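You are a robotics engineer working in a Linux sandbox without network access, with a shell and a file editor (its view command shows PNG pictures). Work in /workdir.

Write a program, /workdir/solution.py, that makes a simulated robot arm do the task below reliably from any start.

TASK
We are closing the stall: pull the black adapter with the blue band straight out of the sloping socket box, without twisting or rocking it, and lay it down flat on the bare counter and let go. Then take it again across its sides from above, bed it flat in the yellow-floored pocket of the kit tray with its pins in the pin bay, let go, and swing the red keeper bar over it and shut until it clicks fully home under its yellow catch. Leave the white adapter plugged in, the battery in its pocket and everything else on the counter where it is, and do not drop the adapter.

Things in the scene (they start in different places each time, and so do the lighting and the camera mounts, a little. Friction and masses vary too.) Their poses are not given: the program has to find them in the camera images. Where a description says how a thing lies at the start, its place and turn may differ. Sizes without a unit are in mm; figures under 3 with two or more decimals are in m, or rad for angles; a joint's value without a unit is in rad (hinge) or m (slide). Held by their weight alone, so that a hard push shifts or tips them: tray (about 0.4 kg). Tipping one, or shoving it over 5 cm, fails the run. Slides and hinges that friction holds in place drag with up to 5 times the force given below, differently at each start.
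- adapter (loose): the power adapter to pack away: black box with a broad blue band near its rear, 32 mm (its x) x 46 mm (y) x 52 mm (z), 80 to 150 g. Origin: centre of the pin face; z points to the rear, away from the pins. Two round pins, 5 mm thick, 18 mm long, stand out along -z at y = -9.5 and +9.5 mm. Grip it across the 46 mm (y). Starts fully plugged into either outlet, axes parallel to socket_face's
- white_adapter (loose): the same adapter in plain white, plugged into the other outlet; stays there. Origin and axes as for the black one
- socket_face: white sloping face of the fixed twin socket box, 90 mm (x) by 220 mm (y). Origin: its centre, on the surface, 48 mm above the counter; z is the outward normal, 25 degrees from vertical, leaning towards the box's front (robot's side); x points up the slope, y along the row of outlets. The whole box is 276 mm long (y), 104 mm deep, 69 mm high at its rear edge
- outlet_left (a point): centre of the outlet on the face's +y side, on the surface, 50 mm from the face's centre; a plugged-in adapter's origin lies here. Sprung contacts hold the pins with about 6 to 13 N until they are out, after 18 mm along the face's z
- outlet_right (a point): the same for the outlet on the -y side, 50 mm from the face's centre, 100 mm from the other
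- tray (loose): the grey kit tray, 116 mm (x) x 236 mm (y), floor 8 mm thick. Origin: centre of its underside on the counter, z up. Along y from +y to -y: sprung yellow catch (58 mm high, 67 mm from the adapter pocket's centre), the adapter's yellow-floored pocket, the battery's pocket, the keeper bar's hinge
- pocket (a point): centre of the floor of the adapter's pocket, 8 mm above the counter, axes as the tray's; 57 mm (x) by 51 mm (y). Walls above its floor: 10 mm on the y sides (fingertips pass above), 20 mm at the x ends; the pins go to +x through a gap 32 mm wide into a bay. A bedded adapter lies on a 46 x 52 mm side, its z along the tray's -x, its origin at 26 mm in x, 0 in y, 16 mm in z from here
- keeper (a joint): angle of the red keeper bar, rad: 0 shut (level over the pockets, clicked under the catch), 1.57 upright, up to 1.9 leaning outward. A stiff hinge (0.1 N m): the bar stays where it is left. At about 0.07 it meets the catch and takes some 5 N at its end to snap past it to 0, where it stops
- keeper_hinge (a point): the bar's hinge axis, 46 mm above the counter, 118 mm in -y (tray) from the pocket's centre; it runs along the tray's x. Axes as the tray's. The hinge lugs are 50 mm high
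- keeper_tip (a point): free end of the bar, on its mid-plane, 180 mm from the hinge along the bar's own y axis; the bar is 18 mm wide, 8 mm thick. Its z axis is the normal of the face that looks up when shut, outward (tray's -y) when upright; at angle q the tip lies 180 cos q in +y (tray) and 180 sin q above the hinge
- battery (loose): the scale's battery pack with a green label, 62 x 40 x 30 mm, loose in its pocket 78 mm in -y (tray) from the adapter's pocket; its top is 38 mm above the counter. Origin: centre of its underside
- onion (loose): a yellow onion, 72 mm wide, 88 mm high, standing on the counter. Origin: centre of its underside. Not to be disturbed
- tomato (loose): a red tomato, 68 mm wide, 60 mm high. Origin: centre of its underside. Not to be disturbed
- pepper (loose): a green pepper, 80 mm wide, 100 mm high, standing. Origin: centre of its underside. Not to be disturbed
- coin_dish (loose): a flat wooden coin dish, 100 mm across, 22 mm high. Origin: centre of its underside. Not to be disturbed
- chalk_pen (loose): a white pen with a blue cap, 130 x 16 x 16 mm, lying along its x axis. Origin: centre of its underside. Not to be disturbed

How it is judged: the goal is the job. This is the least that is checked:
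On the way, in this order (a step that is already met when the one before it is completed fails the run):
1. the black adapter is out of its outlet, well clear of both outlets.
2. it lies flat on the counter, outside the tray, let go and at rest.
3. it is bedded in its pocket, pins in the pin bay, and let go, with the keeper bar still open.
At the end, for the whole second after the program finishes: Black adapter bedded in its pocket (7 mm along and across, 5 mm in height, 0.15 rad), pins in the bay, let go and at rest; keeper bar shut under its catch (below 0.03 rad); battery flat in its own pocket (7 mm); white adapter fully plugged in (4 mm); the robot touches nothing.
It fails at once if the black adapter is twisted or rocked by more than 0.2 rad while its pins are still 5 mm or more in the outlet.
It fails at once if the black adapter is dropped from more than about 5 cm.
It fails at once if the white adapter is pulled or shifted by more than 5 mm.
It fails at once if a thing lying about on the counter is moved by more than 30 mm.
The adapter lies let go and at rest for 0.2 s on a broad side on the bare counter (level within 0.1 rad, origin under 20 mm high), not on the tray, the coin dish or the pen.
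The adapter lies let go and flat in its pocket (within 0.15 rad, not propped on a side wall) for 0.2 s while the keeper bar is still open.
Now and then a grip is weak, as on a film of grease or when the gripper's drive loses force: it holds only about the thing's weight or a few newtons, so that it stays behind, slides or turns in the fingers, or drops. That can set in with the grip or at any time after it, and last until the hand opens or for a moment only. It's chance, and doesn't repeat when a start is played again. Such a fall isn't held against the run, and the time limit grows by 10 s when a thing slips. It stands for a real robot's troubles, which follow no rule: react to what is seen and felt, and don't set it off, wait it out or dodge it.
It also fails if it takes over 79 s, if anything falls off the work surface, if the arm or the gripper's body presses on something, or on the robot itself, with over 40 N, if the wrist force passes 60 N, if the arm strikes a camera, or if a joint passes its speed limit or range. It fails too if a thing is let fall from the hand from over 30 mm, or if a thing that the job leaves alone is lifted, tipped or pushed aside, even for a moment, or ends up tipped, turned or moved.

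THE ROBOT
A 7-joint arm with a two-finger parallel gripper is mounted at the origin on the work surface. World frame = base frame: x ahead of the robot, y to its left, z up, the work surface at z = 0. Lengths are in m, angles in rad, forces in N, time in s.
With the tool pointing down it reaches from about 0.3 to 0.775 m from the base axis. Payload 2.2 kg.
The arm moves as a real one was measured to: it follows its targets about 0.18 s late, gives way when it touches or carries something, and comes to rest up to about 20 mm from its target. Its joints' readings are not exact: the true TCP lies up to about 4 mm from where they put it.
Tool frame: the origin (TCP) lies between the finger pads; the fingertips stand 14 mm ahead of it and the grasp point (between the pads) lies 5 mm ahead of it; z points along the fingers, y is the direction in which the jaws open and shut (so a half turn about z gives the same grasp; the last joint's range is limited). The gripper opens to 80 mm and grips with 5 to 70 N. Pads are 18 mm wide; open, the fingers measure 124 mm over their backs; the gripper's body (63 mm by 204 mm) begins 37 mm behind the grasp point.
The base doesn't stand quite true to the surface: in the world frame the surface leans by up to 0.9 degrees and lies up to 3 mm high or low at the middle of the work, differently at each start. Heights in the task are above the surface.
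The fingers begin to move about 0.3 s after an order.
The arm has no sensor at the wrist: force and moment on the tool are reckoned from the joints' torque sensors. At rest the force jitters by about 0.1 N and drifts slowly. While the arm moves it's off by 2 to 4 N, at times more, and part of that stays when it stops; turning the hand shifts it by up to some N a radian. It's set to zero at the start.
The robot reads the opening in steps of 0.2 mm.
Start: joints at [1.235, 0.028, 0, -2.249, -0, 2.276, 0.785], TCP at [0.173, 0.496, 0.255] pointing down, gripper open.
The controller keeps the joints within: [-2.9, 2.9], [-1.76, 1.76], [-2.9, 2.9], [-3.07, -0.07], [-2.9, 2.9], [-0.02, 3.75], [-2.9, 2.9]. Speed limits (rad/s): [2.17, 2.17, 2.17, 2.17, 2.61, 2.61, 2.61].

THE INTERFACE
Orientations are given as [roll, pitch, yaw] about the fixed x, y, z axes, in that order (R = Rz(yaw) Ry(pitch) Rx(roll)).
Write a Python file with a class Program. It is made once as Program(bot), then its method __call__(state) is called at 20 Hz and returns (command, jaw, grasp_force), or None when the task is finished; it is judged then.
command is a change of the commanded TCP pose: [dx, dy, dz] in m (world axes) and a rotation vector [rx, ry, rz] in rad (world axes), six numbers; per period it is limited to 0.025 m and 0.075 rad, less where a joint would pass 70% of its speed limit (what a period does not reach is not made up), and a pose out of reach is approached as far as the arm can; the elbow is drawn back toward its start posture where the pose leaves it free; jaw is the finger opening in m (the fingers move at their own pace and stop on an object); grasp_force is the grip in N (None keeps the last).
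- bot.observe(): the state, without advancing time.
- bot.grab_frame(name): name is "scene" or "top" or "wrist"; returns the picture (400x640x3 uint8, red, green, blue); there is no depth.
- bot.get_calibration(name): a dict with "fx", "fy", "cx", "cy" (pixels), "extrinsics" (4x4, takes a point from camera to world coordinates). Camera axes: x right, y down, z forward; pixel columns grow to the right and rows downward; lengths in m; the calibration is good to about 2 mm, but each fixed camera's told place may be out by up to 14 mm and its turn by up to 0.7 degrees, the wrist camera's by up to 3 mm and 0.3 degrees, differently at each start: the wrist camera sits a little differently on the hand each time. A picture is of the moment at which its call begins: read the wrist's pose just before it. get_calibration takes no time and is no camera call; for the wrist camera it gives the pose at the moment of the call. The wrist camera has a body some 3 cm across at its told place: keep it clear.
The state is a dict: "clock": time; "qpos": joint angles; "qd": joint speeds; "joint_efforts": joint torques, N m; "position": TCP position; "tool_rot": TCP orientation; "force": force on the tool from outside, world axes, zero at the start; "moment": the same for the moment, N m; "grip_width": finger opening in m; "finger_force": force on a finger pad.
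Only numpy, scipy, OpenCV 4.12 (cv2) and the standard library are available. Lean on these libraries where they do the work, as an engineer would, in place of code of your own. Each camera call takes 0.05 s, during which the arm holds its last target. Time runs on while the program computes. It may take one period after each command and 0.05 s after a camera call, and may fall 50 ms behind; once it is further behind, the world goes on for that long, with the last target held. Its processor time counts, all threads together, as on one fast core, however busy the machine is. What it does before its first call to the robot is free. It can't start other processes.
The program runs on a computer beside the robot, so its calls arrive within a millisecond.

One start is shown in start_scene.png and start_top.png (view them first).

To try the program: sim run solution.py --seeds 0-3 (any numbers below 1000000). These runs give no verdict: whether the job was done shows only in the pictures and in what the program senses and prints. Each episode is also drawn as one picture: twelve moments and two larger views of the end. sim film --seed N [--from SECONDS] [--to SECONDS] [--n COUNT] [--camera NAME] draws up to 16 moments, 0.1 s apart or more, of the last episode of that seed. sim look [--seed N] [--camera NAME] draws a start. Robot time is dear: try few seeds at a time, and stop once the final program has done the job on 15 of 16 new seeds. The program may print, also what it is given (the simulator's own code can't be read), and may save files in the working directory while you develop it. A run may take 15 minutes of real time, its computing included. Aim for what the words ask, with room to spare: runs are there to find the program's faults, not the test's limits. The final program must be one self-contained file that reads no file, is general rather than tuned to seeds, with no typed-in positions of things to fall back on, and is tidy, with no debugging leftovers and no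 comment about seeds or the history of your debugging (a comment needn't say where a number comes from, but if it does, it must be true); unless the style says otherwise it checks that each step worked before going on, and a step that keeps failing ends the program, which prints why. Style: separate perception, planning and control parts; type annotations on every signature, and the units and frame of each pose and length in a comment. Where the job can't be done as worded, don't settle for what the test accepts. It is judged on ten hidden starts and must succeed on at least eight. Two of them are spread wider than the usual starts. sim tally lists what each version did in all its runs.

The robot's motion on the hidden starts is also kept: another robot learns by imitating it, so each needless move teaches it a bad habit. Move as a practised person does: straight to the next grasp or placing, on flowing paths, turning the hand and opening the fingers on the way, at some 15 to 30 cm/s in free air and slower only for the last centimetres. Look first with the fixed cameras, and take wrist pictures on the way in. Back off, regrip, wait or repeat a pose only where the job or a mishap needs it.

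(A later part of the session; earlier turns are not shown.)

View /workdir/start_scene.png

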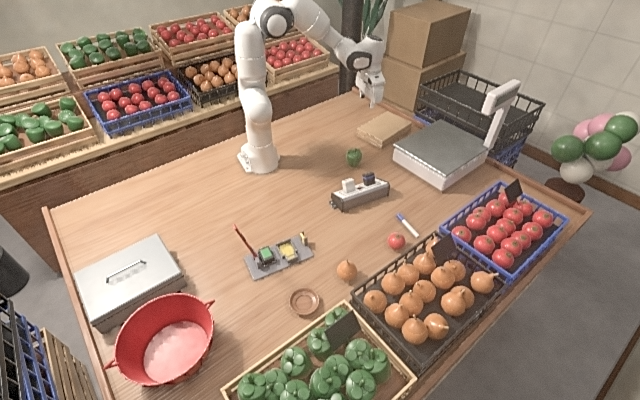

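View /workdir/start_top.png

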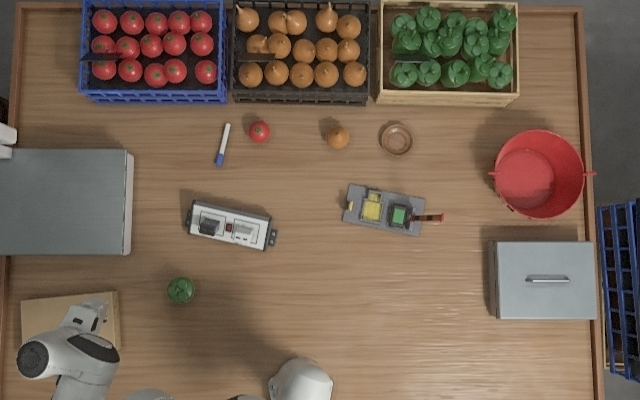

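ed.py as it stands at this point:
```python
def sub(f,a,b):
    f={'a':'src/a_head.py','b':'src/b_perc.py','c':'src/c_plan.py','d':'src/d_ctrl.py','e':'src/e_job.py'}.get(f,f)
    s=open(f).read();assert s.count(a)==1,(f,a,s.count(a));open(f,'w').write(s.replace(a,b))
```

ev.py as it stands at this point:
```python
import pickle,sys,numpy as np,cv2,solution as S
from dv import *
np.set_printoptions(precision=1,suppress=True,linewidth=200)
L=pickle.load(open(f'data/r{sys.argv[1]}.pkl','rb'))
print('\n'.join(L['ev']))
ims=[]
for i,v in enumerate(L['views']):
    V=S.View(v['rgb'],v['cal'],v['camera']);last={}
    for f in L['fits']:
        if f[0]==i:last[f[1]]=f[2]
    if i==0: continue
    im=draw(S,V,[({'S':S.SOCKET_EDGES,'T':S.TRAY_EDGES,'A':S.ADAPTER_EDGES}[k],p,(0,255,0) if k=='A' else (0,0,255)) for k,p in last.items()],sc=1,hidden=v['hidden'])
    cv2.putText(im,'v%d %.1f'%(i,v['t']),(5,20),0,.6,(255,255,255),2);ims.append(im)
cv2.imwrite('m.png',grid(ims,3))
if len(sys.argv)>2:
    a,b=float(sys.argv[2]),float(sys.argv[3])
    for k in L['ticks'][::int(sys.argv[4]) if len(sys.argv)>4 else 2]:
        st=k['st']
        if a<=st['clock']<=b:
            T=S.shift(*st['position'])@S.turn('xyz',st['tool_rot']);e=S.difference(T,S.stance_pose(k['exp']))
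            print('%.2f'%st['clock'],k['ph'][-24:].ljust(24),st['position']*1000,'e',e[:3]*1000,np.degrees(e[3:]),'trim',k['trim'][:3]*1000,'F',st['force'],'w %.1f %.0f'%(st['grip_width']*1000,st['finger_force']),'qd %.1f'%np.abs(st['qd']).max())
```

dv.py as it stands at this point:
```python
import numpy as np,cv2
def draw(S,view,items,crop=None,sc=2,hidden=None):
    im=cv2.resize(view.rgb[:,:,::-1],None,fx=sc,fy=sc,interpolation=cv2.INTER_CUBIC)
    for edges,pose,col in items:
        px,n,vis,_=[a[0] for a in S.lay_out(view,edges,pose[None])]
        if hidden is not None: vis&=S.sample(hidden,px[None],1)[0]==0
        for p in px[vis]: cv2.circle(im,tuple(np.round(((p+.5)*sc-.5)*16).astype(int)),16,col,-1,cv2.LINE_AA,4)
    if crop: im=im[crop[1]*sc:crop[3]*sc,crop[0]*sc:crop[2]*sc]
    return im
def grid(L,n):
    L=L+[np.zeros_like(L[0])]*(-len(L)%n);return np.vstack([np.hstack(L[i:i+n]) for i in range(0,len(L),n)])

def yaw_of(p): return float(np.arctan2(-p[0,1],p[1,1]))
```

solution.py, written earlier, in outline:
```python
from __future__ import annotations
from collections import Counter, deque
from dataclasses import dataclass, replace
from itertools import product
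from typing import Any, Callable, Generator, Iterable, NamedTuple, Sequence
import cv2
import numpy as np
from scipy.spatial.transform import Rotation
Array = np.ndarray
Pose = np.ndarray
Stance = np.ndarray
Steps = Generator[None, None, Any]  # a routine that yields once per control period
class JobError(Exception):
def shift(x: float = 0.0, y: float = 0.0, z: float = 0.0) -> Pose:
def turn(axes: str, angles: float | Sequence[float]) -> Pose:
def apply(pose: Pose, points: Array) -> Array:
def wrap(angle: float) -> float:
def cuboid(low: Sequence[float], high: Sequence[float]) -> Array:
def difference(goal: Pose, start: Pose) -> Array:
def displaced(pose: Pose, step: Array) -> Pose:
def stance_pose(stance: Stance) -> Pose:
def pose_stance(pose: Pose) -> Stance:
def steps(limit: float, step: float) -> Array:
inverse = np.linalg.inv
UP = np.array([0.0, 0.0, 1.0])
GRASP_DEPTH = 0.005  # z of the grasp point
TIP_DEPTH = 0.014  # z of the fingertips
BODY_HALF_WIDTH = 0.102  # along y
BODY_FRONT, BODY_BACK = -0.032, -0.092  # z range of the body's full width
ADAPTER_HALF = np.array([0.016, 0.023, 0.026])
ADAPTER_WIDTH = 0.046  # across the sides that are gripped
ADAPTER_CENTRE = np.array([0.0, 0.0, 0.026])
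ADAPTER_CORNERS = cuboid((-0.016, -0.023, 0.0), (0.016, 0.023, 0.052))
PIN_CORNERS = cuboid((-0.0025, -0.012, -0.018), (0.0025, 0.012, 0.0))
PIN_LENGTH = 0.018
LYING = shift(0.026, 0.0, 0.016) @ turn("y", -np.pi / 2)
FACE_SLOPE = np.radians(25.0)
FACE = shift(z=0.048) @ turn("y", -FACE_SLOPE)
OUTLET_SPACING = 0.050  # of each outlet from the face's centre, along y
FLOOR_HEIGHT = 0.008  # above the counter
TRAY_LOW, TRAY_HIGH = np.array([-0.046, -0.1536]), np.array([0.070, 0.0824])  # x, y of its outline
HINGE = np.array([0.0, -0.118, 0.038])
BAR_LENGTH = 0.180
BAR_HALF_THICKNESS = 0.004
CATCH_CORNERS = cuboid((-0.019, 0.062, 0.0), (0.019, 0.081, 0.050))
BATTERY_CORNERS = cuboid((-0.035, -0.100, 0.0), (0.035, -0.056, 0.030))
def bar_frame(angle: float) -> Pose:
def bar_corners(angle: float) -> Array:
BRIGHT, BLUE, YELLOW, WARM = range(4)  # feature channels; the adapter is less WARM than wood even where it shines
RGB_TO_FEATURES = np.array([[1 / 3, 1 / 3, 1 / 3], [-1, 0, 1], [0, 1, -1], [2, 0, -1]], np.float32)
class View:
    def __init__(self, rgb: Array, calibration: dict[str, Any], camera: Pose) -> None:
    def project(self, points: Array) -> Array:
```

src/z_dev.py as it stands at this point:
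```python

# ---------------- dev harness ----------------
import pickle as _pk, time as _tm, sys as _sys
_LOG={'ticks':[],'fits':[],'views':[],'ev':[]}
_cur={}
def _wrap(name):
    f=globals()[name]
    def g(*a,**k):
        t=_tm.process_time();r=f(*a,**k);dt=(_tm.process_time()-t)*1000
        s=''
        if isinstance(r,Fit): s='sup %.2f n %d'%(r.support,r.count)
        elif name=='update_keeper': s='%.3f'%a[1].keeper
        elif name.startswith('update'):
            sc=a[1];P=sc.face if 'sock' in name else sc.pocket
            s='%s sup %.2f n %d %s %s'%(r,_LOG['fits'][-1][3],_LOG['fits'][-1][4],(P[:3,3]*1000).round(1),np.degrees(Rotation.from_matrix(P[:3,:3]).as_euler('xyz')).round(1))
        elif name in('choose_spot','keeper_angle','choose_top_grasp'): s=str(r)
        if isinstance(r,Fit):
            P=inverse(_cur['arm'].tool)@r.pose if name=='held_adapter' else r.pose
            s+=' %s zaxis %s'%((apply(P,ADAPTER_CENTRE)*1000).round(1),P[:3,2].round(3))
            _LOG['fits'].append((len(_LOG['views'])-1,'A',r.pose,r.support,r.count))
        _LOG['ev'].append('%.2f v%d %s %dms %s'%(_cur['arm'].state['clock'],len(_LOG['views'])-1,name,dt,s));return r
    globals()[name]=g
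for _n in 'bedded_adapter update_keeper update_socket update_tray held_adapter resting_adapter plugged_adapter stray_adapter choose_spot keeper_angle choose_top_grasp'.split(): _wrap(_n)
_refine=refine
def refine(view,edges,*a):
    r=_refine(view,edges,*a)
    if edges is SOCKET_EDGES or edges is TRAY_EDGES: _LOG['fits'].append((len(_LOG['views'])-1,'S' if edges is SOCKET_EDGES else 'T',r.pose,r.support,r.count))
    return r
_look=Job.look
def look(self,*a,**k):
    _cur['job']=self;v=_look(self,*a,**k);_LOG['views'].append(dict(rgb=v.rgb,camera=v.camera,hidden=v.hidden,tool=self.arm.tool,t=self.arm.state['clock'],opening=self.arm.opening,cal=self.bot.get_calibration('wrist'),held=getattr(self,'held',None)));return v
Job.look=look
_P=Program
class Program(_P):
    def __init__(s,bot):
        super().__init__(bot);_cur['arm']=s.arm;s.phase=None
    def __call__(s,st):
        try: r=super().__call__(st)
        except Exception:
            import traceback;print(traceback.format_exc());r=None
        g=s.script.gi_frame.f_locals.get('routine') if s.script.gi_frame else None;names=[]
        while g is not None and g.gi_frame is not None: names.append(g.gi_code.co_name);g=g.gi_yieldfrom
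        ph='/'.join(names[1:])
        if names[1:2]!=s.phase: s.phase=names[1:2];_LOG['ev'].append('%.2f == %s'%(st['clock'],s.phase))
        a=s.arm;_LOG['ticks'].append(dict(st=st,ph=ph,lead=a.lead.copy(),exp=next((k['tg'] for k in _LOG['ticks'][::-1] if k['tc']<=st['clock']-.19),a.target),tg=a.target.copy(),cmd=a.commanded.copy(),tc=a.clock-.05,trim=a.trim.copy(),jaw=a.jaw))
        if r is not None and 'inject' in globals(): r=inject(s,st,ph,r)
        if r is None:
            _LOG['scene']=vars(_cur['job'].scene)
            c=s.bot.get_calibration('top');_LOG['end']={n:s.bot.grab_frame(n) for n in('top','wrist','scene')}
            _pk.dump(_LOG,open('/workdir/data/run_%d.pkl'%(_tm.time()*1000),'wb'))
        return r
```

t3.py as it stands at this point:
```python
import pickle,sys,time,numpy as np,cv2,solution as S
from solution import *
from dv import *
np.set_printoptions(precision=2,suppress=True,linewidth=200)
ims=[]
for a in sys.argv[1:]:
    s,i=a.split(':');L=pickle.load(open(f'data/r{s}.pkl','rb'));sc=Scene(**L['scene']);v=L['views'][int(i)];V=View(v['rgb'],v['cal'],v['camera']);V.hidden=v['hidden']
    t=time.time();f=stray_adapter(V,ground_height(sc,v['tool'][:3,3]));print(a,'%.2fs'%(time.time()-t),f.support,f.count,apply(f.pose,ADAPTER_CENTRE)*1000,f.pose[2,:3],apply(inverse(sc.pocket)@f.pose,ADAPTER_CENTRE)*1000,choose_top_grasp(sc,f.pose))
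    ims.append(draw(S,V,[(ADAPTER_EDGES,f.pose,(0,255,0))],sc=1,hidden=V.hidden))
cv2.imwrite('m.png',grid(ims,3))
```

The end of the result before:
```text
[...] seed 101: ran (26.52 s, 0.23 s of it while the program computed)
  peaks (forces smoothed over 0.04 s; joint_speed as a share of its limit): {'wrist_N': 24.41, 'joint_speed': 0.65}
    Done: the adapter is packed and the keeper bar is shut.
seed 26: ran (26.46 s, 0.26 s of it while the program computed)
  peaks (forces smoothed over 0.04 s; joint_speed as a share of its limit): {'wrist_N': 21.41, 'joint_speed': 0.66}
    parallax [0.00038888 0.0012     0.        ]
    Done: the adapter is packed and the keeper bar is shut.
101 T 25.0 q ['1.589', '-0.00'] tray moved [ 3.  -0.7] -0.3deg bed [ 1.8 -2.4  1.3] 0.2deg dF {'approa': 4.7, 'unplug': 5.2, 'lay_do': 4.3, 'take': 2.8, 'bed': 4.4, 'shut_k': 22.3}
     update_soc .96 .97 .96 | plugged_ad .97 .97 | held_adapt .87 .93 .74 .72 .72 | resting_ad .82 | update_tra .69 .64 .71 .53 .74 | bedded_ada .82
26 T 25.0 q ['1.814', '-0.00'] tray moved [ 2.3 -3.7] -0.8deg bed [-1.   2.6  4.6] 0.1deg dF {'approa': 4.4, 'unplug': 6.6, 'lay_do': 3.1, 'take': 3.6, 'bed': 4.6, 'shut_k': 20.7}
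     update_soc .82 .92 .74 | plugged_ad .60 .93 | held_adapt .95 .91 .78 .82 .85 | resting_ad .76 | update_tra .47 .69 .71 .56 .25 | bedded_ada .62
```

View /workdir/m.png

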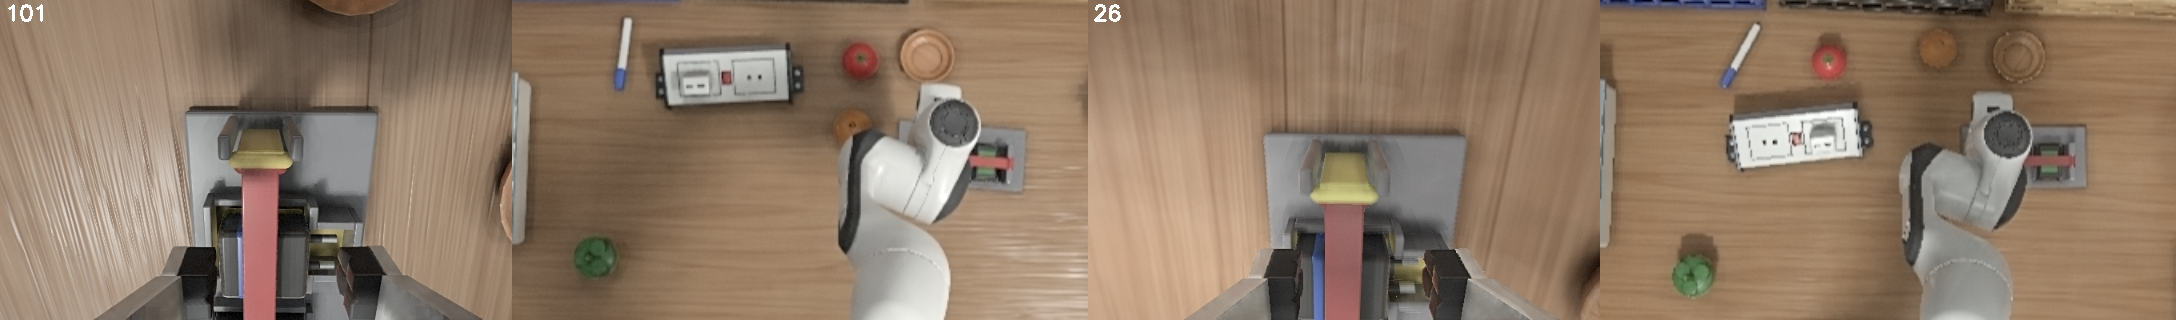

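```bash
cd /workdir; python3 - <<'E'
from ed import sub
sub('src/z_dev.py',"""    if edges is SOCKET_EDGES or edges is TRAY_EDGES: _LOG""","""    F=_LOG['fits']
    if edges is TRAY_EDGES and F and F[-1][:2]==(len(_LOG['views'])-1,'T') and F[-1][3]>=r.support: return r
    if edges is SOCKET_EDGES or edges is TRAY_EDGES: _LOG""")
E
python3 t10.py 101 26 | cut -c1-330; python3 ev.py 26 15.2 16.9 2 | cut -c1-170
```

View /workdir/m.png

```text
101 socket tilt [-2.22 -0.66] [-2.32 -0.65] slope [ 0.    0.03 -0.  ] | tray tilt [-2.3  0.2] [-1.9  0.6] [-1.2  0.6] [-0.5  0.2] [-1.4 -1. ] | h,dx,dy [112.8  -0.7   4. ] [96.1 -0.5 -0.6] [71.9 -0.  -0. ] [100.5  -0.2  -0.1] bed [ 1.8 -2.5 17.3]
26 socket tilt [-1.85 -0.34] [-2.21  0.3 ] slope [-0.02  0.03 -0.05] | tray tilt [-0.8  1.2] [-1.5  1.6] [-1.2  1.7] [-0.9  1.2] [-0.8  0.8] | h,dx,dy [117.3  -0.7  -2.6] [91.3 -0.3 -1.5] [69.1  0.   0. ] [99.5 -0.4  0.6] bed [-0.9  1.9 16.2]
0.00 v0 keeper_angle 11ms 1.814999999999996
0.00 == ['approach_socket']
2.41 v1 update_socket 19ms True sup 0.82 n 108 [579.  146.5  49.1] [ -0.8 -25.3   5.1]
2.66 v2 update_socket 1ms True sup 0.92 n 123 [577.5 147.7  44.9] [ -2.1 -24.8   6.1]
2.66 == ['unplug']
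3.01 v3 update_socket 0ms True sup 0.74 n 92 [577.9 149.1  45.1] [ -1.9 -24.5   5.9]
3.01 v3 plugged_adapter 7ms sup 0.60 n 77 [561.9 198.7  66.3] zaxis [-0.442 -0.01   0.897]
5.16 v4 plugged_adapter 11ms sup 0.93 n 40 [558.6 200.2  76.1] zaxis [-0.412  0.     0.911]
5.46 v5 held_adapter 9ms sup 0.95 n 73 [-0.3  0.2 10.2] zaxis [-0.759 -0.002 -0.652]
5.46 v5 choose_spot 15ms (array([ 0.41865672, -0.03356417,  1.22      ]), 0.167082863285839)
5.46 == ['lay_down']
7.91 v6 held_adapter 7ms sup 0.91 n 71 [-0.8  0.1 10.9] zaxis [-0.772 -0.003 -0.636]
9.66 v6 choose_top_grasp 3ms Grasp(tilt=0.0, flipped=False, opening=0.074)
10.56 == ['take']
10.86 v7 resting_adapter 9ms sup 0.76 n 128 [422.5 -36.   13.7] zaxis [-0.375 -0.927  0.03 ]
12.41 == ['bed']
13.81 v8 held_adapter 16ms sup 0.78 n 57 [ 1.1 -0.1 12.6] zaxis [-1.    -0.001 -0.016]
13.81 v8 update_tray 31ms True sup 0.47 n 95 [ 541.5 -232.8    5.6] [-0.   0.1 -0.7]
14.21 v9 held_adapter 10ms sup 0.82 n 60 [ 1.6 -0.  11.9] zaxis [-1.    -0.001 -0.002]
14.21 v9 update_tray 7ms True sup 0.69 n 122 [ 541.9 -231.1    4.9] [-0.2  0.3 -0.2]
14.66 v10 held_adapter 10ms sup 0.85 n 62 [ 1.5 -0.  12. ] zaxis [-1.    -0.    -0.008]
14.66 v10 update_tray 7ms True sup 0.71 n 100 [ 542.1 -230.1    4.4] [-0.4  0.3  0. ]
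17.51 v11 update_tray 30ms True sup 0.56 n 73 [ 541.8 -229.7    7.4] [-0.4  0.4  0.1]
17.51 v11 bedded_adapter 19ms sup 0.62 n 60 [ 541.2 -227.4   25. ] zaxis [-1.    -0.001  0.025]
17.51 == ['approach_keeper']
18.96 == ['shut_keeper']
24.96 v12 update_tray 27ms True sup 0.25 n 15 [ 544.5 -233.8   10.9] [-0.4  0.3 -0.8]
24.96 v12 update_keeper 4ms -0.005
24.96 == []
15.21 bed/lower_in/move/follow [ 542.3 -225.9   55.7] e [ 1.2  0.5 -1.2] [0.1 0.3 0.2] trim [ 5.5 -4.8 -2. ] F [ 0.4 -2.  -2.9] w 45.6 50 qd 0.1
15.31 bed/lower_in/move/follow [ 542.9 -225.6   55.5] e [ 1.8 -0.2 -1. ] [0.  0.2 0.2] trim [ 5.  -4.7 -1.7] F [ 0.4 -1.4 -3.2] w 45.6 50 qd 0.1
15.41 bed/lower_in/move/follow [ 543.3 -225.9   55.3] e [ 2.2 -0.6 -0.9] [-0.   0.1  0.1] trim [ 4.3 -4.5 -1.5] F [ 0.1 -1.  -3.3] w 45.6 50 qd 0.1
15.51 bed/lower_in/move/follow [ 543.3 -226.1   54.9] e [ 2.2 -0.8 -0.6] [0.  0.  0.1] trim [ 3.7 -4.2 -1.4] F [-0.1 -0.7 -2.8] w 45.6 50 qd 0.1
15.61 wer_in/touch_down/follow [ 542.9 -226.3   53.2] e [ 1.8 -1.  -0.3] [ 0.1  0.1 -0. ] trim [ 3.2 -4.  -1.4] F [ 0.2  0.2 -2.6] w 45.6 50 qd 0.1
15.71 wer_in/touch_down/follow [ 542.2 -226.6   49.8] e [ 1.  -1.3 -0.5] [ 0.2  0.1 -0.1] trim [ 3.  -3.6 -1.2] F [-0.1  0.2 -1.9] w 45.6 50 qd 0.1
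15.81 wer_in/touch_down/follow [ 541.4 -226.8   45.5] e [ 0.3 -1.5 -0.9] [ 0.2  0.  -0.2] trim [ 2.9 -3.1 -0.9] F [ 0.  -1.1 -2.1] w 45.6 50 qd 0.1
15.91 wer_in/touch_down/follow [ 540.9 -226.8   41.4] e [-0.2 -1.5 -1.4] [ 0.1  0.  -0.2] trim [ 3.  -2.7 -0.5] F [ 0.2 -0.6 -2.8] w 45.6 50 qd 0.1
16.01 wer_in/touch_down/follow [ 540.7 -226.6   38.2] e [-0.4 -1.3 -1.3] [ 0.  -0.  -0.2] trim [ 3.2 -2.3 -0.1] F [-0.2 -0.2 -3. ] w 45.6 50 qd 0.1
16.11 wer_in/touch_down/follow [ 540.7 -226.5   36.2] e [-0.4 -1.3 -0.5] [-0.  -0.1 -0.1] trim [ 3.3 -2.   0. ] F [ 0.2 -0.6 -3. ] w 45.6 50 qd 0.1
16.21 bed/let_go/release/until [ 541.2 -226.4   35.6] e [ 0.1 -1.2  1.5] [-0.1 -0.3 -0.1] trim [ 3.3 -2.   0. ] F [-0.6 -0.3 -0.4] w 45.6 50 qd 0.1
16.31 bed/let_go/release/until [ 541.4 -226.5   35.7] e [ 0.3 -1.2  4. ] [-0.1 -0.3 -0.1] trim [ 3.3 -2.   0. ] F [ 0.4  0.2 -2. ] w 45.6 50 qd 0.1
16.41 bed/let_go/release/until [ 541.4 -226.5   35.6] e [ 0.5 -0.   0. ] [-0.1 -0.3 -0. ] trim [ 3.3 -2.   0. ] F [ 0.6  0.5 -1.7] w 45.6 50 qd 0.0
16.51 bed/let_go/release/until [ 541.3 -226.6   35.6] e [ 0.4 -0.1 -0. ] [-0.1 -0.2 -0. ] trim [ 3.3 -2.   0. ] F [ 0.4  0.2 -2.1] w 47.9 0 qd 0.0
16.61 bed/move/follow          [ 541.1 -226.8   35.4] e [ 0.2 -0.3 -0.2] [-0.1 -0.2 -0. ] trim [ 3.2 -1.9  0.1] F [ 0.3  0.4 -2.1] w 56.5 0 qd 0.0
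16.71 bed/move/follow          [ 540.9 -227.    35.3] e [ 0.1 -0.5 -0.3] [-0.1 -0.2 -0. ] trim [ 3.2 -1.7  0.2] F [ 0.3  0.7 -2.1] w 59.5 0 qd 0.0
16.81 bed/move/follow          [ 541.  -227.    35.4] e [ 0.1 -0.5 -0.5] [-0.1 -0.2 -0. ] trim [ 3.1 -1.5  0.4] F [ 0.   0.6 -2.5] w 59.9 0 qd 0.0
```

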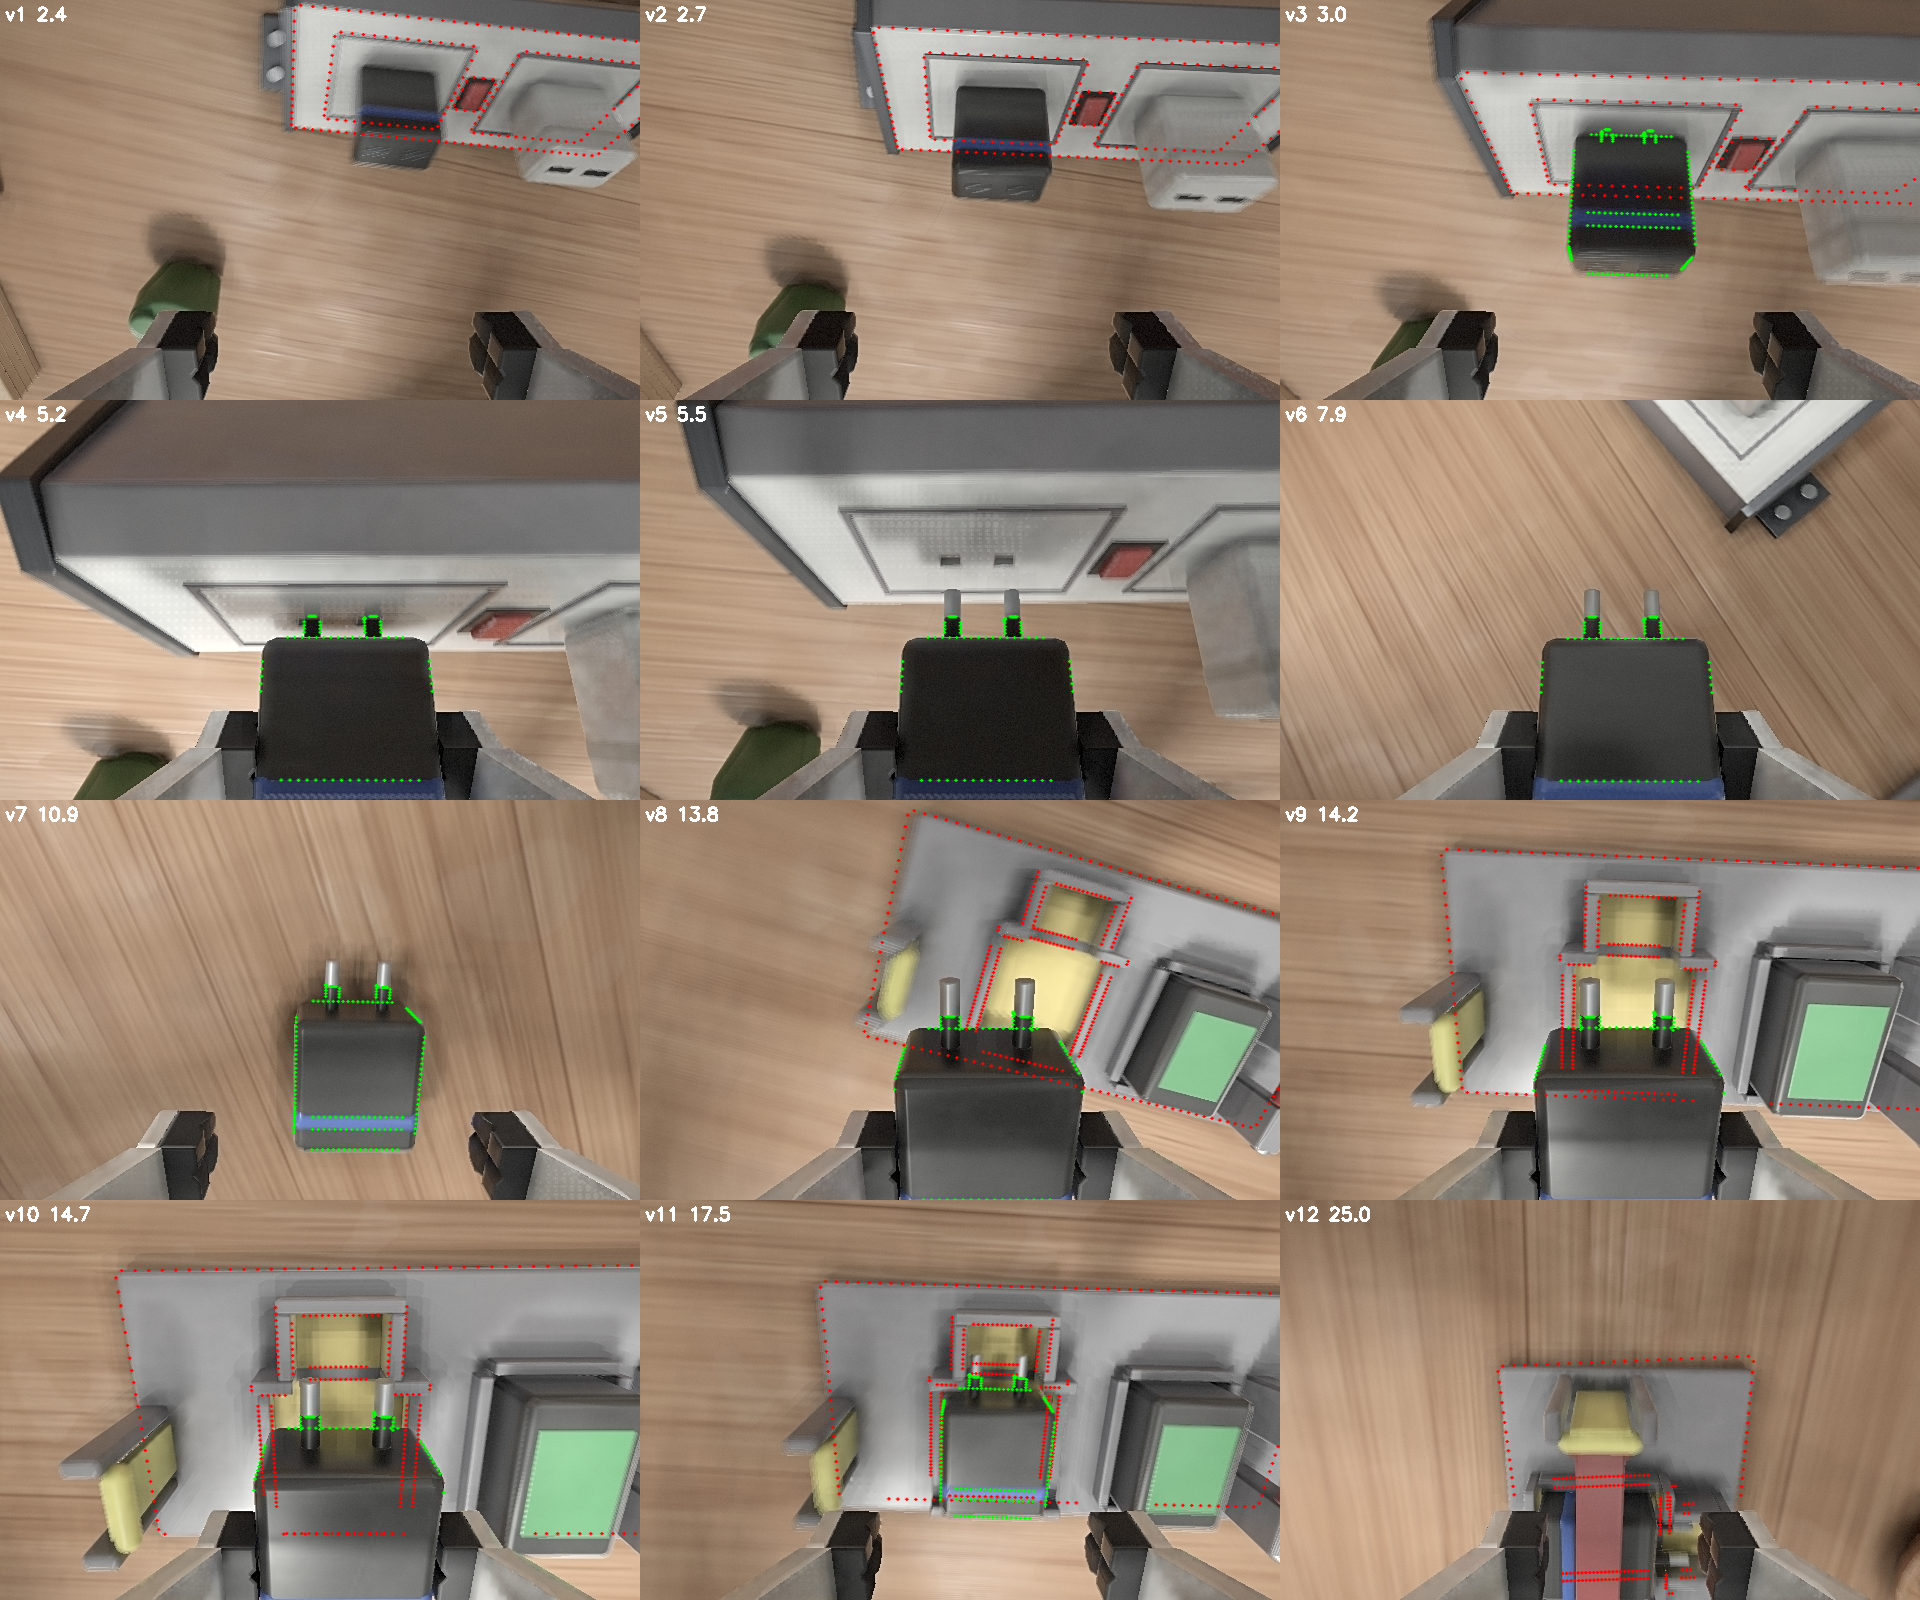

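```bash
cd /workdir; cat > t12.py <<'E'
import pickle,sys,numpy as np,solution as S,cv2
from solution import *
from dv import *
np.set_printoptions(precision=1,suppress=True,linewidth=220);ims=[]
for s in sys.argv[1:]:
  L=pickle.load(open(f'data/r{s}.pkl','rb'));q=float(L['ev'][0].split()[-1]);sc=Scene(**L['scene']);sc.keeper=q
  idx=[int(e.split()[1][1:]) for e in L['ev'] if 'update_tray' in e][:4];R=[]
  sc.pocket=[f for f in L['fits'] if f[0]==idx[2] and f[1]=='T'][-1][2];sc.tray_seen=False
  for i in idx:
    v=L['views'][i];w=View(v['rgb'],v['cal'],v['camera']);w.hidden=v['hidden'];A=v['tool']@v['held'] if v['held'] is not None else sc.pocket@LYING
    if i==idx[3]:sc.tray_seen=False
    update_tray(w,sc,A);R.append((sc.pocket,v))
  P=R[2][0];held=inverse(R[2][1]['tool'])@[f for f in L['fits'] if f[0]==idx[2] and f[1]=='A'][-1][2]
  K=[k for k in L['ticks'] if k['ph'].startswith('bed')];pos=lambda k:apply(inverse(P)@shift(*k['st']['position'])@turn('xyz',k['st']['tool_rot'])@held,ADAPTER_CENTRE)*1000
  a=next(k for k in K if 'touch' in k['ph'] and pos(k)[2]<26);b=[k for k in K if k['st']['grip_width']<.0465][-1];f=bedded_adapter(w,sc.pocket)
  print(s,'looks',*[(inverse(P)@r[0])[:2,3]*1000 for r in R],'held y %.1f'%(apply(held,ADAPTER_CENTRE)[1]*1000),'entry',pos(a),'release',pos(b),'seen',apply(inverse(sc.pocket)@f.pose,ADAPTER_CENTRE)*1000,'aim',apply(inverse(P)@stance_pose(a['lead'])@held,ADAPTER_CENTRE)[:2]*1000)
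  c=w.project(apply(sc.pocket,[.03,0,.02])).astype(int);ims.append(draw(S,w,[(TRAY_EDGES,sc.pocket,(0,0,255)),(MARK_EDGES,f.pose,(0,255,0))],crop=(c[0]-80,c[1]-60,c[0]+80,c[1]+130),sc=3)[:570]);ims[-1]=cv2.resize(ims[-1],(480,570));cv2.putText(ims[-1],s,(5,20),0,.7,(255,255,255),2)
cv2.imwrite('m.png',grid(ims,4))
E
python3 t12.py 101 26 102 25 24 23 22 20; python3 ev.py 101 | grep tray;  python3 t12.py 101 26 102 25 24 23 22 20 >/dev/null
```

View /workdir/m.png

```text
101 looks [-0.9  3. ] [-0.6  3.6] [0. 0.] [-0.3  3.8] held y -0.2 entry [-0.2  4.9 24.3] release [ 2.8  3.7 15.4] seen [ 1.8 -2.4 16.5] aim [0.4 4.9]
26 looks [-0.7 -2.6] [-0.3 -1.2] [0. 0.] [-0.4  0.5] held y -0.0 entry [-0.1  3.  24.5] release [ 0.5  3.3 18.8] seen [-0.7  1.9 16.2] aim [0.3 4.7]
102 looks [-1.1 -1.4] [-0.3 -0.4] [-0.  0.] [-0.5 -0.2] held y -0.2 entry [-0.7  2.  25.7] release [ 2.3  1.2 16.9] seen [ 1.9 -0.4 16.3] aim [-0.   1.7]
25 looks [-0.8 -0.9] [-0.4 -0.4] [-0.  0.] [-0.4 -0. ] held y -0.2 entry [ 0.7  0.7 25.9] release [ 0.9  1.1 17. ] seen [ 0.9 -0.3 16.3] aim [-0.   1.1]
24 looks [-0.6 -1.3] [-0.3 -0.7] [-0.  0.] [-0.1 -0.3] held y -0.1 entry [-0.2  1.3 24.7] release [ 2.7 -0.4 11. ] seen [ 1.4 -1.9 15.6] aim [0.  0.1]
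23 looks [-1.  -1.2] [-0.4 -0.6] [0. 0.] [-0.4 -0.5] held y 0.2 entry [-0.3 -0.4 24.3] release [ 1.3 -0.9 17.7] seen [ 0.2 -2.5 16.8] aim [-0.  -0.8]
22 looks [-0.2 -1.3] [-0.2 -1. ] [ 0. -0.] [-0.1 -0.8] held y 0.1 entry [-0.3  0.6 24.3] release [ 2.1 -1.5 17. ] seen [ 1.5 -2.9 15.8] aim [-0.1 -0.5]
20 looks [-1.5 -0.5] [-0.6 -0.4] [ 0. -0.] [-0.4 -0.3] held y 0.3 entry [ 0.6  1.7 24.3] release [ 1.3 -1.2 17.8] seen [-0.2 -2.2 16.9] aim [0.  1.8]
14.82 v8 update_tray 27ms True sup 0.69 n 128 [ 526.5 -261.6    7.3] [ 0.1 -0.  -4.9]
15.07 v9 update_tray 7ms True sup 0.64 n 100 [ 526.7 -261.1    6.3] [-0.  -0.  -5.2]
15.53 v10 update_tray 7ms True sup 0.71 n 101 [ 527.3 -260.7    6.4] [-0.1  0.1 -5.1]
18.32 v11 update_tray 23ms True sup 0.53 n 91 [ 527.1 -260.9    6.4] [-0.3  0.1 -5.3]
25.02 v12 update_tray 23ms True sup 0.74 n 58 [ 530.2 -261.8    7.4] [-0.3  0.  -5.4]
```

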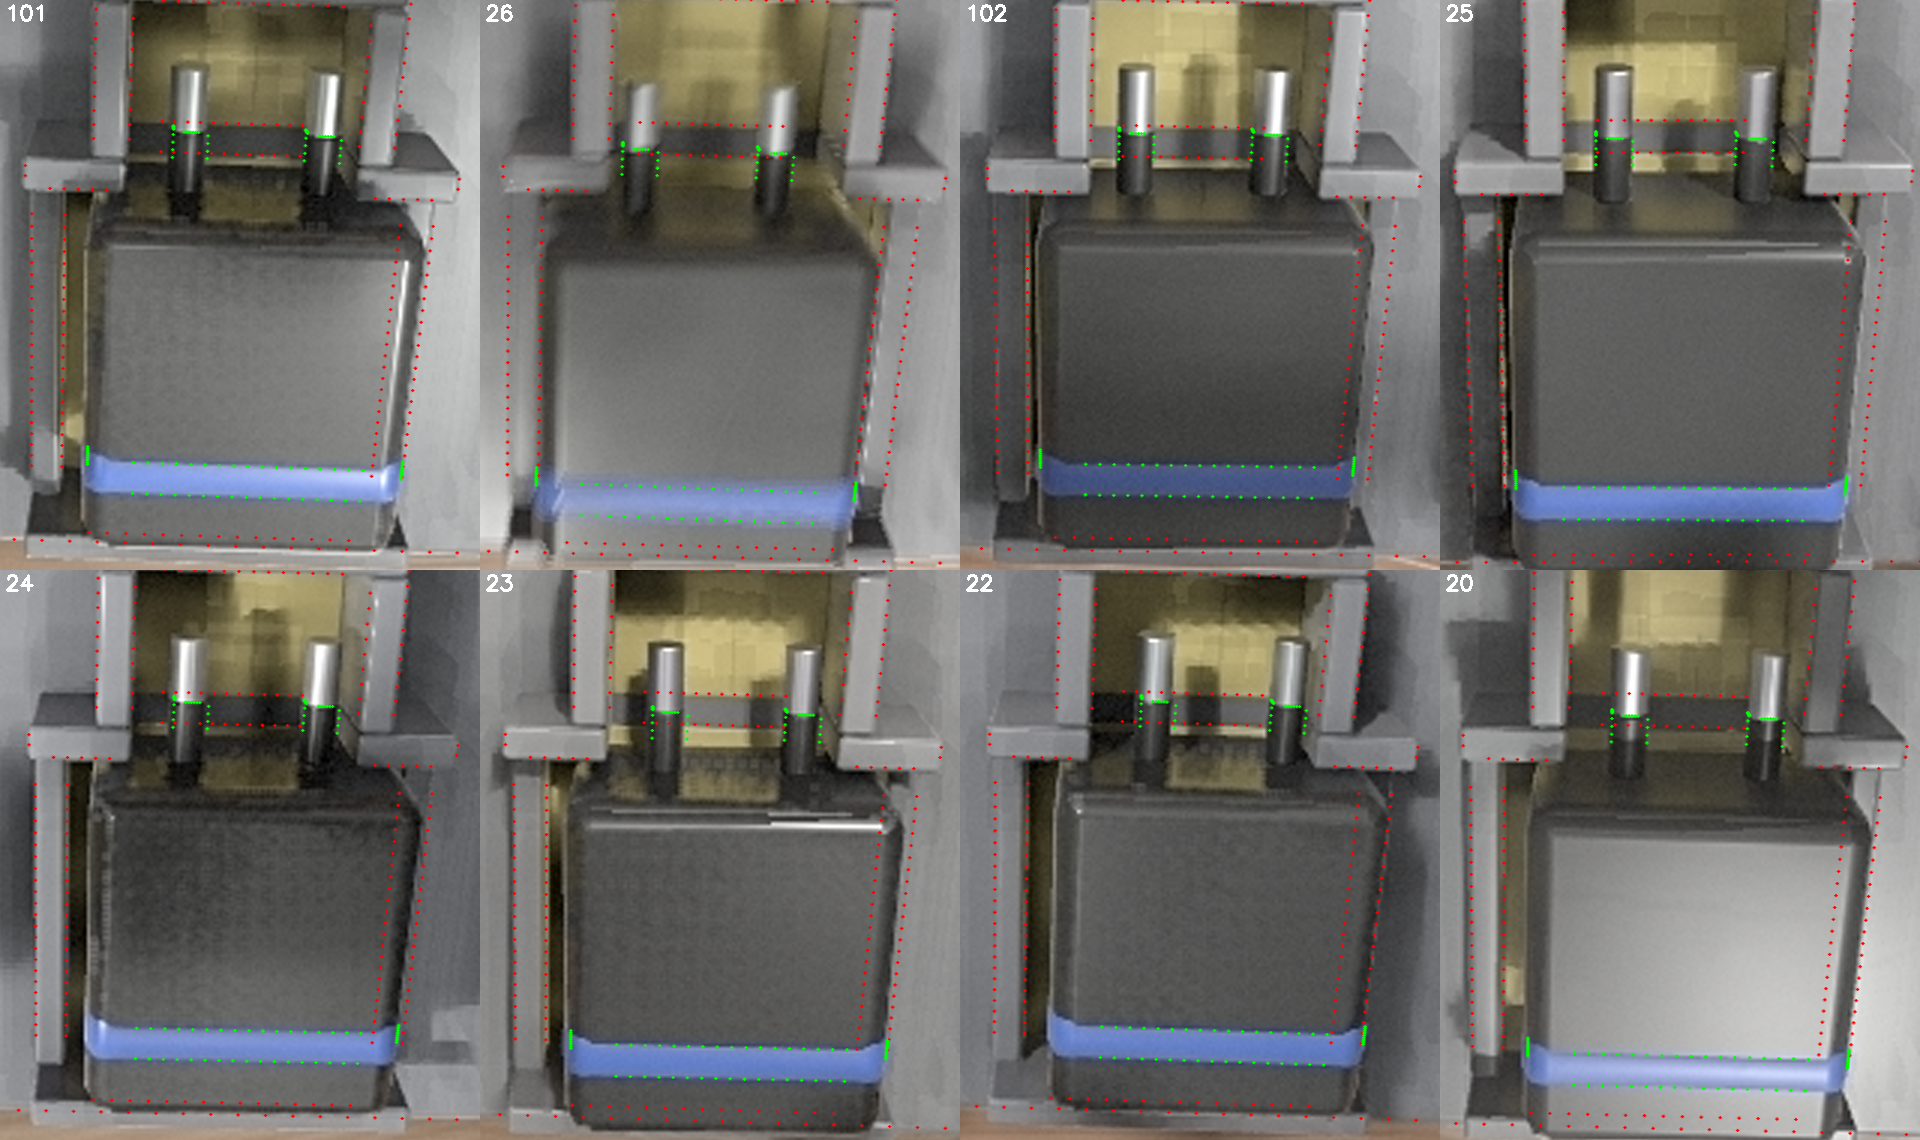

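```bash
cd /workdir; cat > t13.py <<'E'
import pickle,sys,numpy as np,solution as S,cv2,time
from solution import *
np.set_printoptions(precision=1,suppress=True,linewidth=220)
rng=np.random.default_rng(0);D=[]
for s in '101 26 102 25 24 23 22 21 20 9 8 7 6 5 4 1'.split():
  L=pickle.load(open(f'data/r{s}.pkl','rb'));q=float(L['ev'][0].split()[-1]);sc=Scene(**L['scene']);sc.keeper=q
  idx=[int(e.split()[1][1:]) for e in L['ev'] if 'update_tray' in e][:3];W=[]
  for i in idx:
    v=L['views'][i];w=View(v['rgb'],v['cal'],v['camera']);w.hidden=v['hidden'];W.append((w,v['tool']@v['held']))
  P=[f for f in L['fits'] if f[0]==idx[1] and f[1]=='T'][-1][2];R=[]
  for k in range(10):
    sc.pocket=P@displaced(np.eye(4),rng.normal(size=6)*[.004,.004,.003,.003,.003,.02]);sc.tray_seen=False;r=[]
    for w,A in W: ok=update_tray(w,sc,A);r.append((inverse(P)@sc.pocket)[:2,3]*1000 if ok else [9,9])
    R.append(r)
  R=np.array(R);E=np.abs(R-np.median(R,0)).max(2);print(s,np.median(R,0)[:,1],'bad',(E>1).sum(0),'sd %.2f'%R[:,2,1].std(),end=' | ');D.append((E>1).sum(0))
print('\n',np.sum(D,0))
E
python3 t13.py
```

```text
101 [-0.9 -0.2  0.3] bad [0 0 0] sd 0.09 | 26 [-1.6 -4.7 -3.6] bad [1 4 7] sd 2.60 | 102 [-1.3 -0.4  0.1] bad [0 0 0] sd 0.02 | 25 [-0.7 -0.2  0.2] bad [0 0 0] sd 0.03 | 24 [-0.5  0.1  0.8] bad [1 0 0] sd 0.01 | 23 [-0.7 -0.2  0.4] bad [0 0 0] sd 0.03 | 22 [0.3 0.5 1.5] bad [0 0 0] sd 0.04 | 21 [2.2 2.1 3.3] bad [2 2 2] sd 1.70 | 20 [-1.7 -1.6 -1.2] bad [0 0 0] sd 0.02 | 9 [-1.4 -0.8 -0.1] bad [2 2 2] sd 1.79 | 8 [-0.8  0.1  0.9] bad [0 0 1] sd 1.25 | 7 [-0.8  0.   0.3] bad [0 0 0] sd 0.05 | 6 [-0.8 -0.3  0.3] bad [1 0 0] sd 0.03 | 5 [-1.1 -0.3  0.5] bad [0 0 0] sd 0.01 | 4 [-0.4  0.4  1. ] bad [0 0 0] sd 0.04 | 1 [-0.5  0.5  0.6] bad [0 2 2] sd 2.15 | 
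 [ 7 10 14]
```

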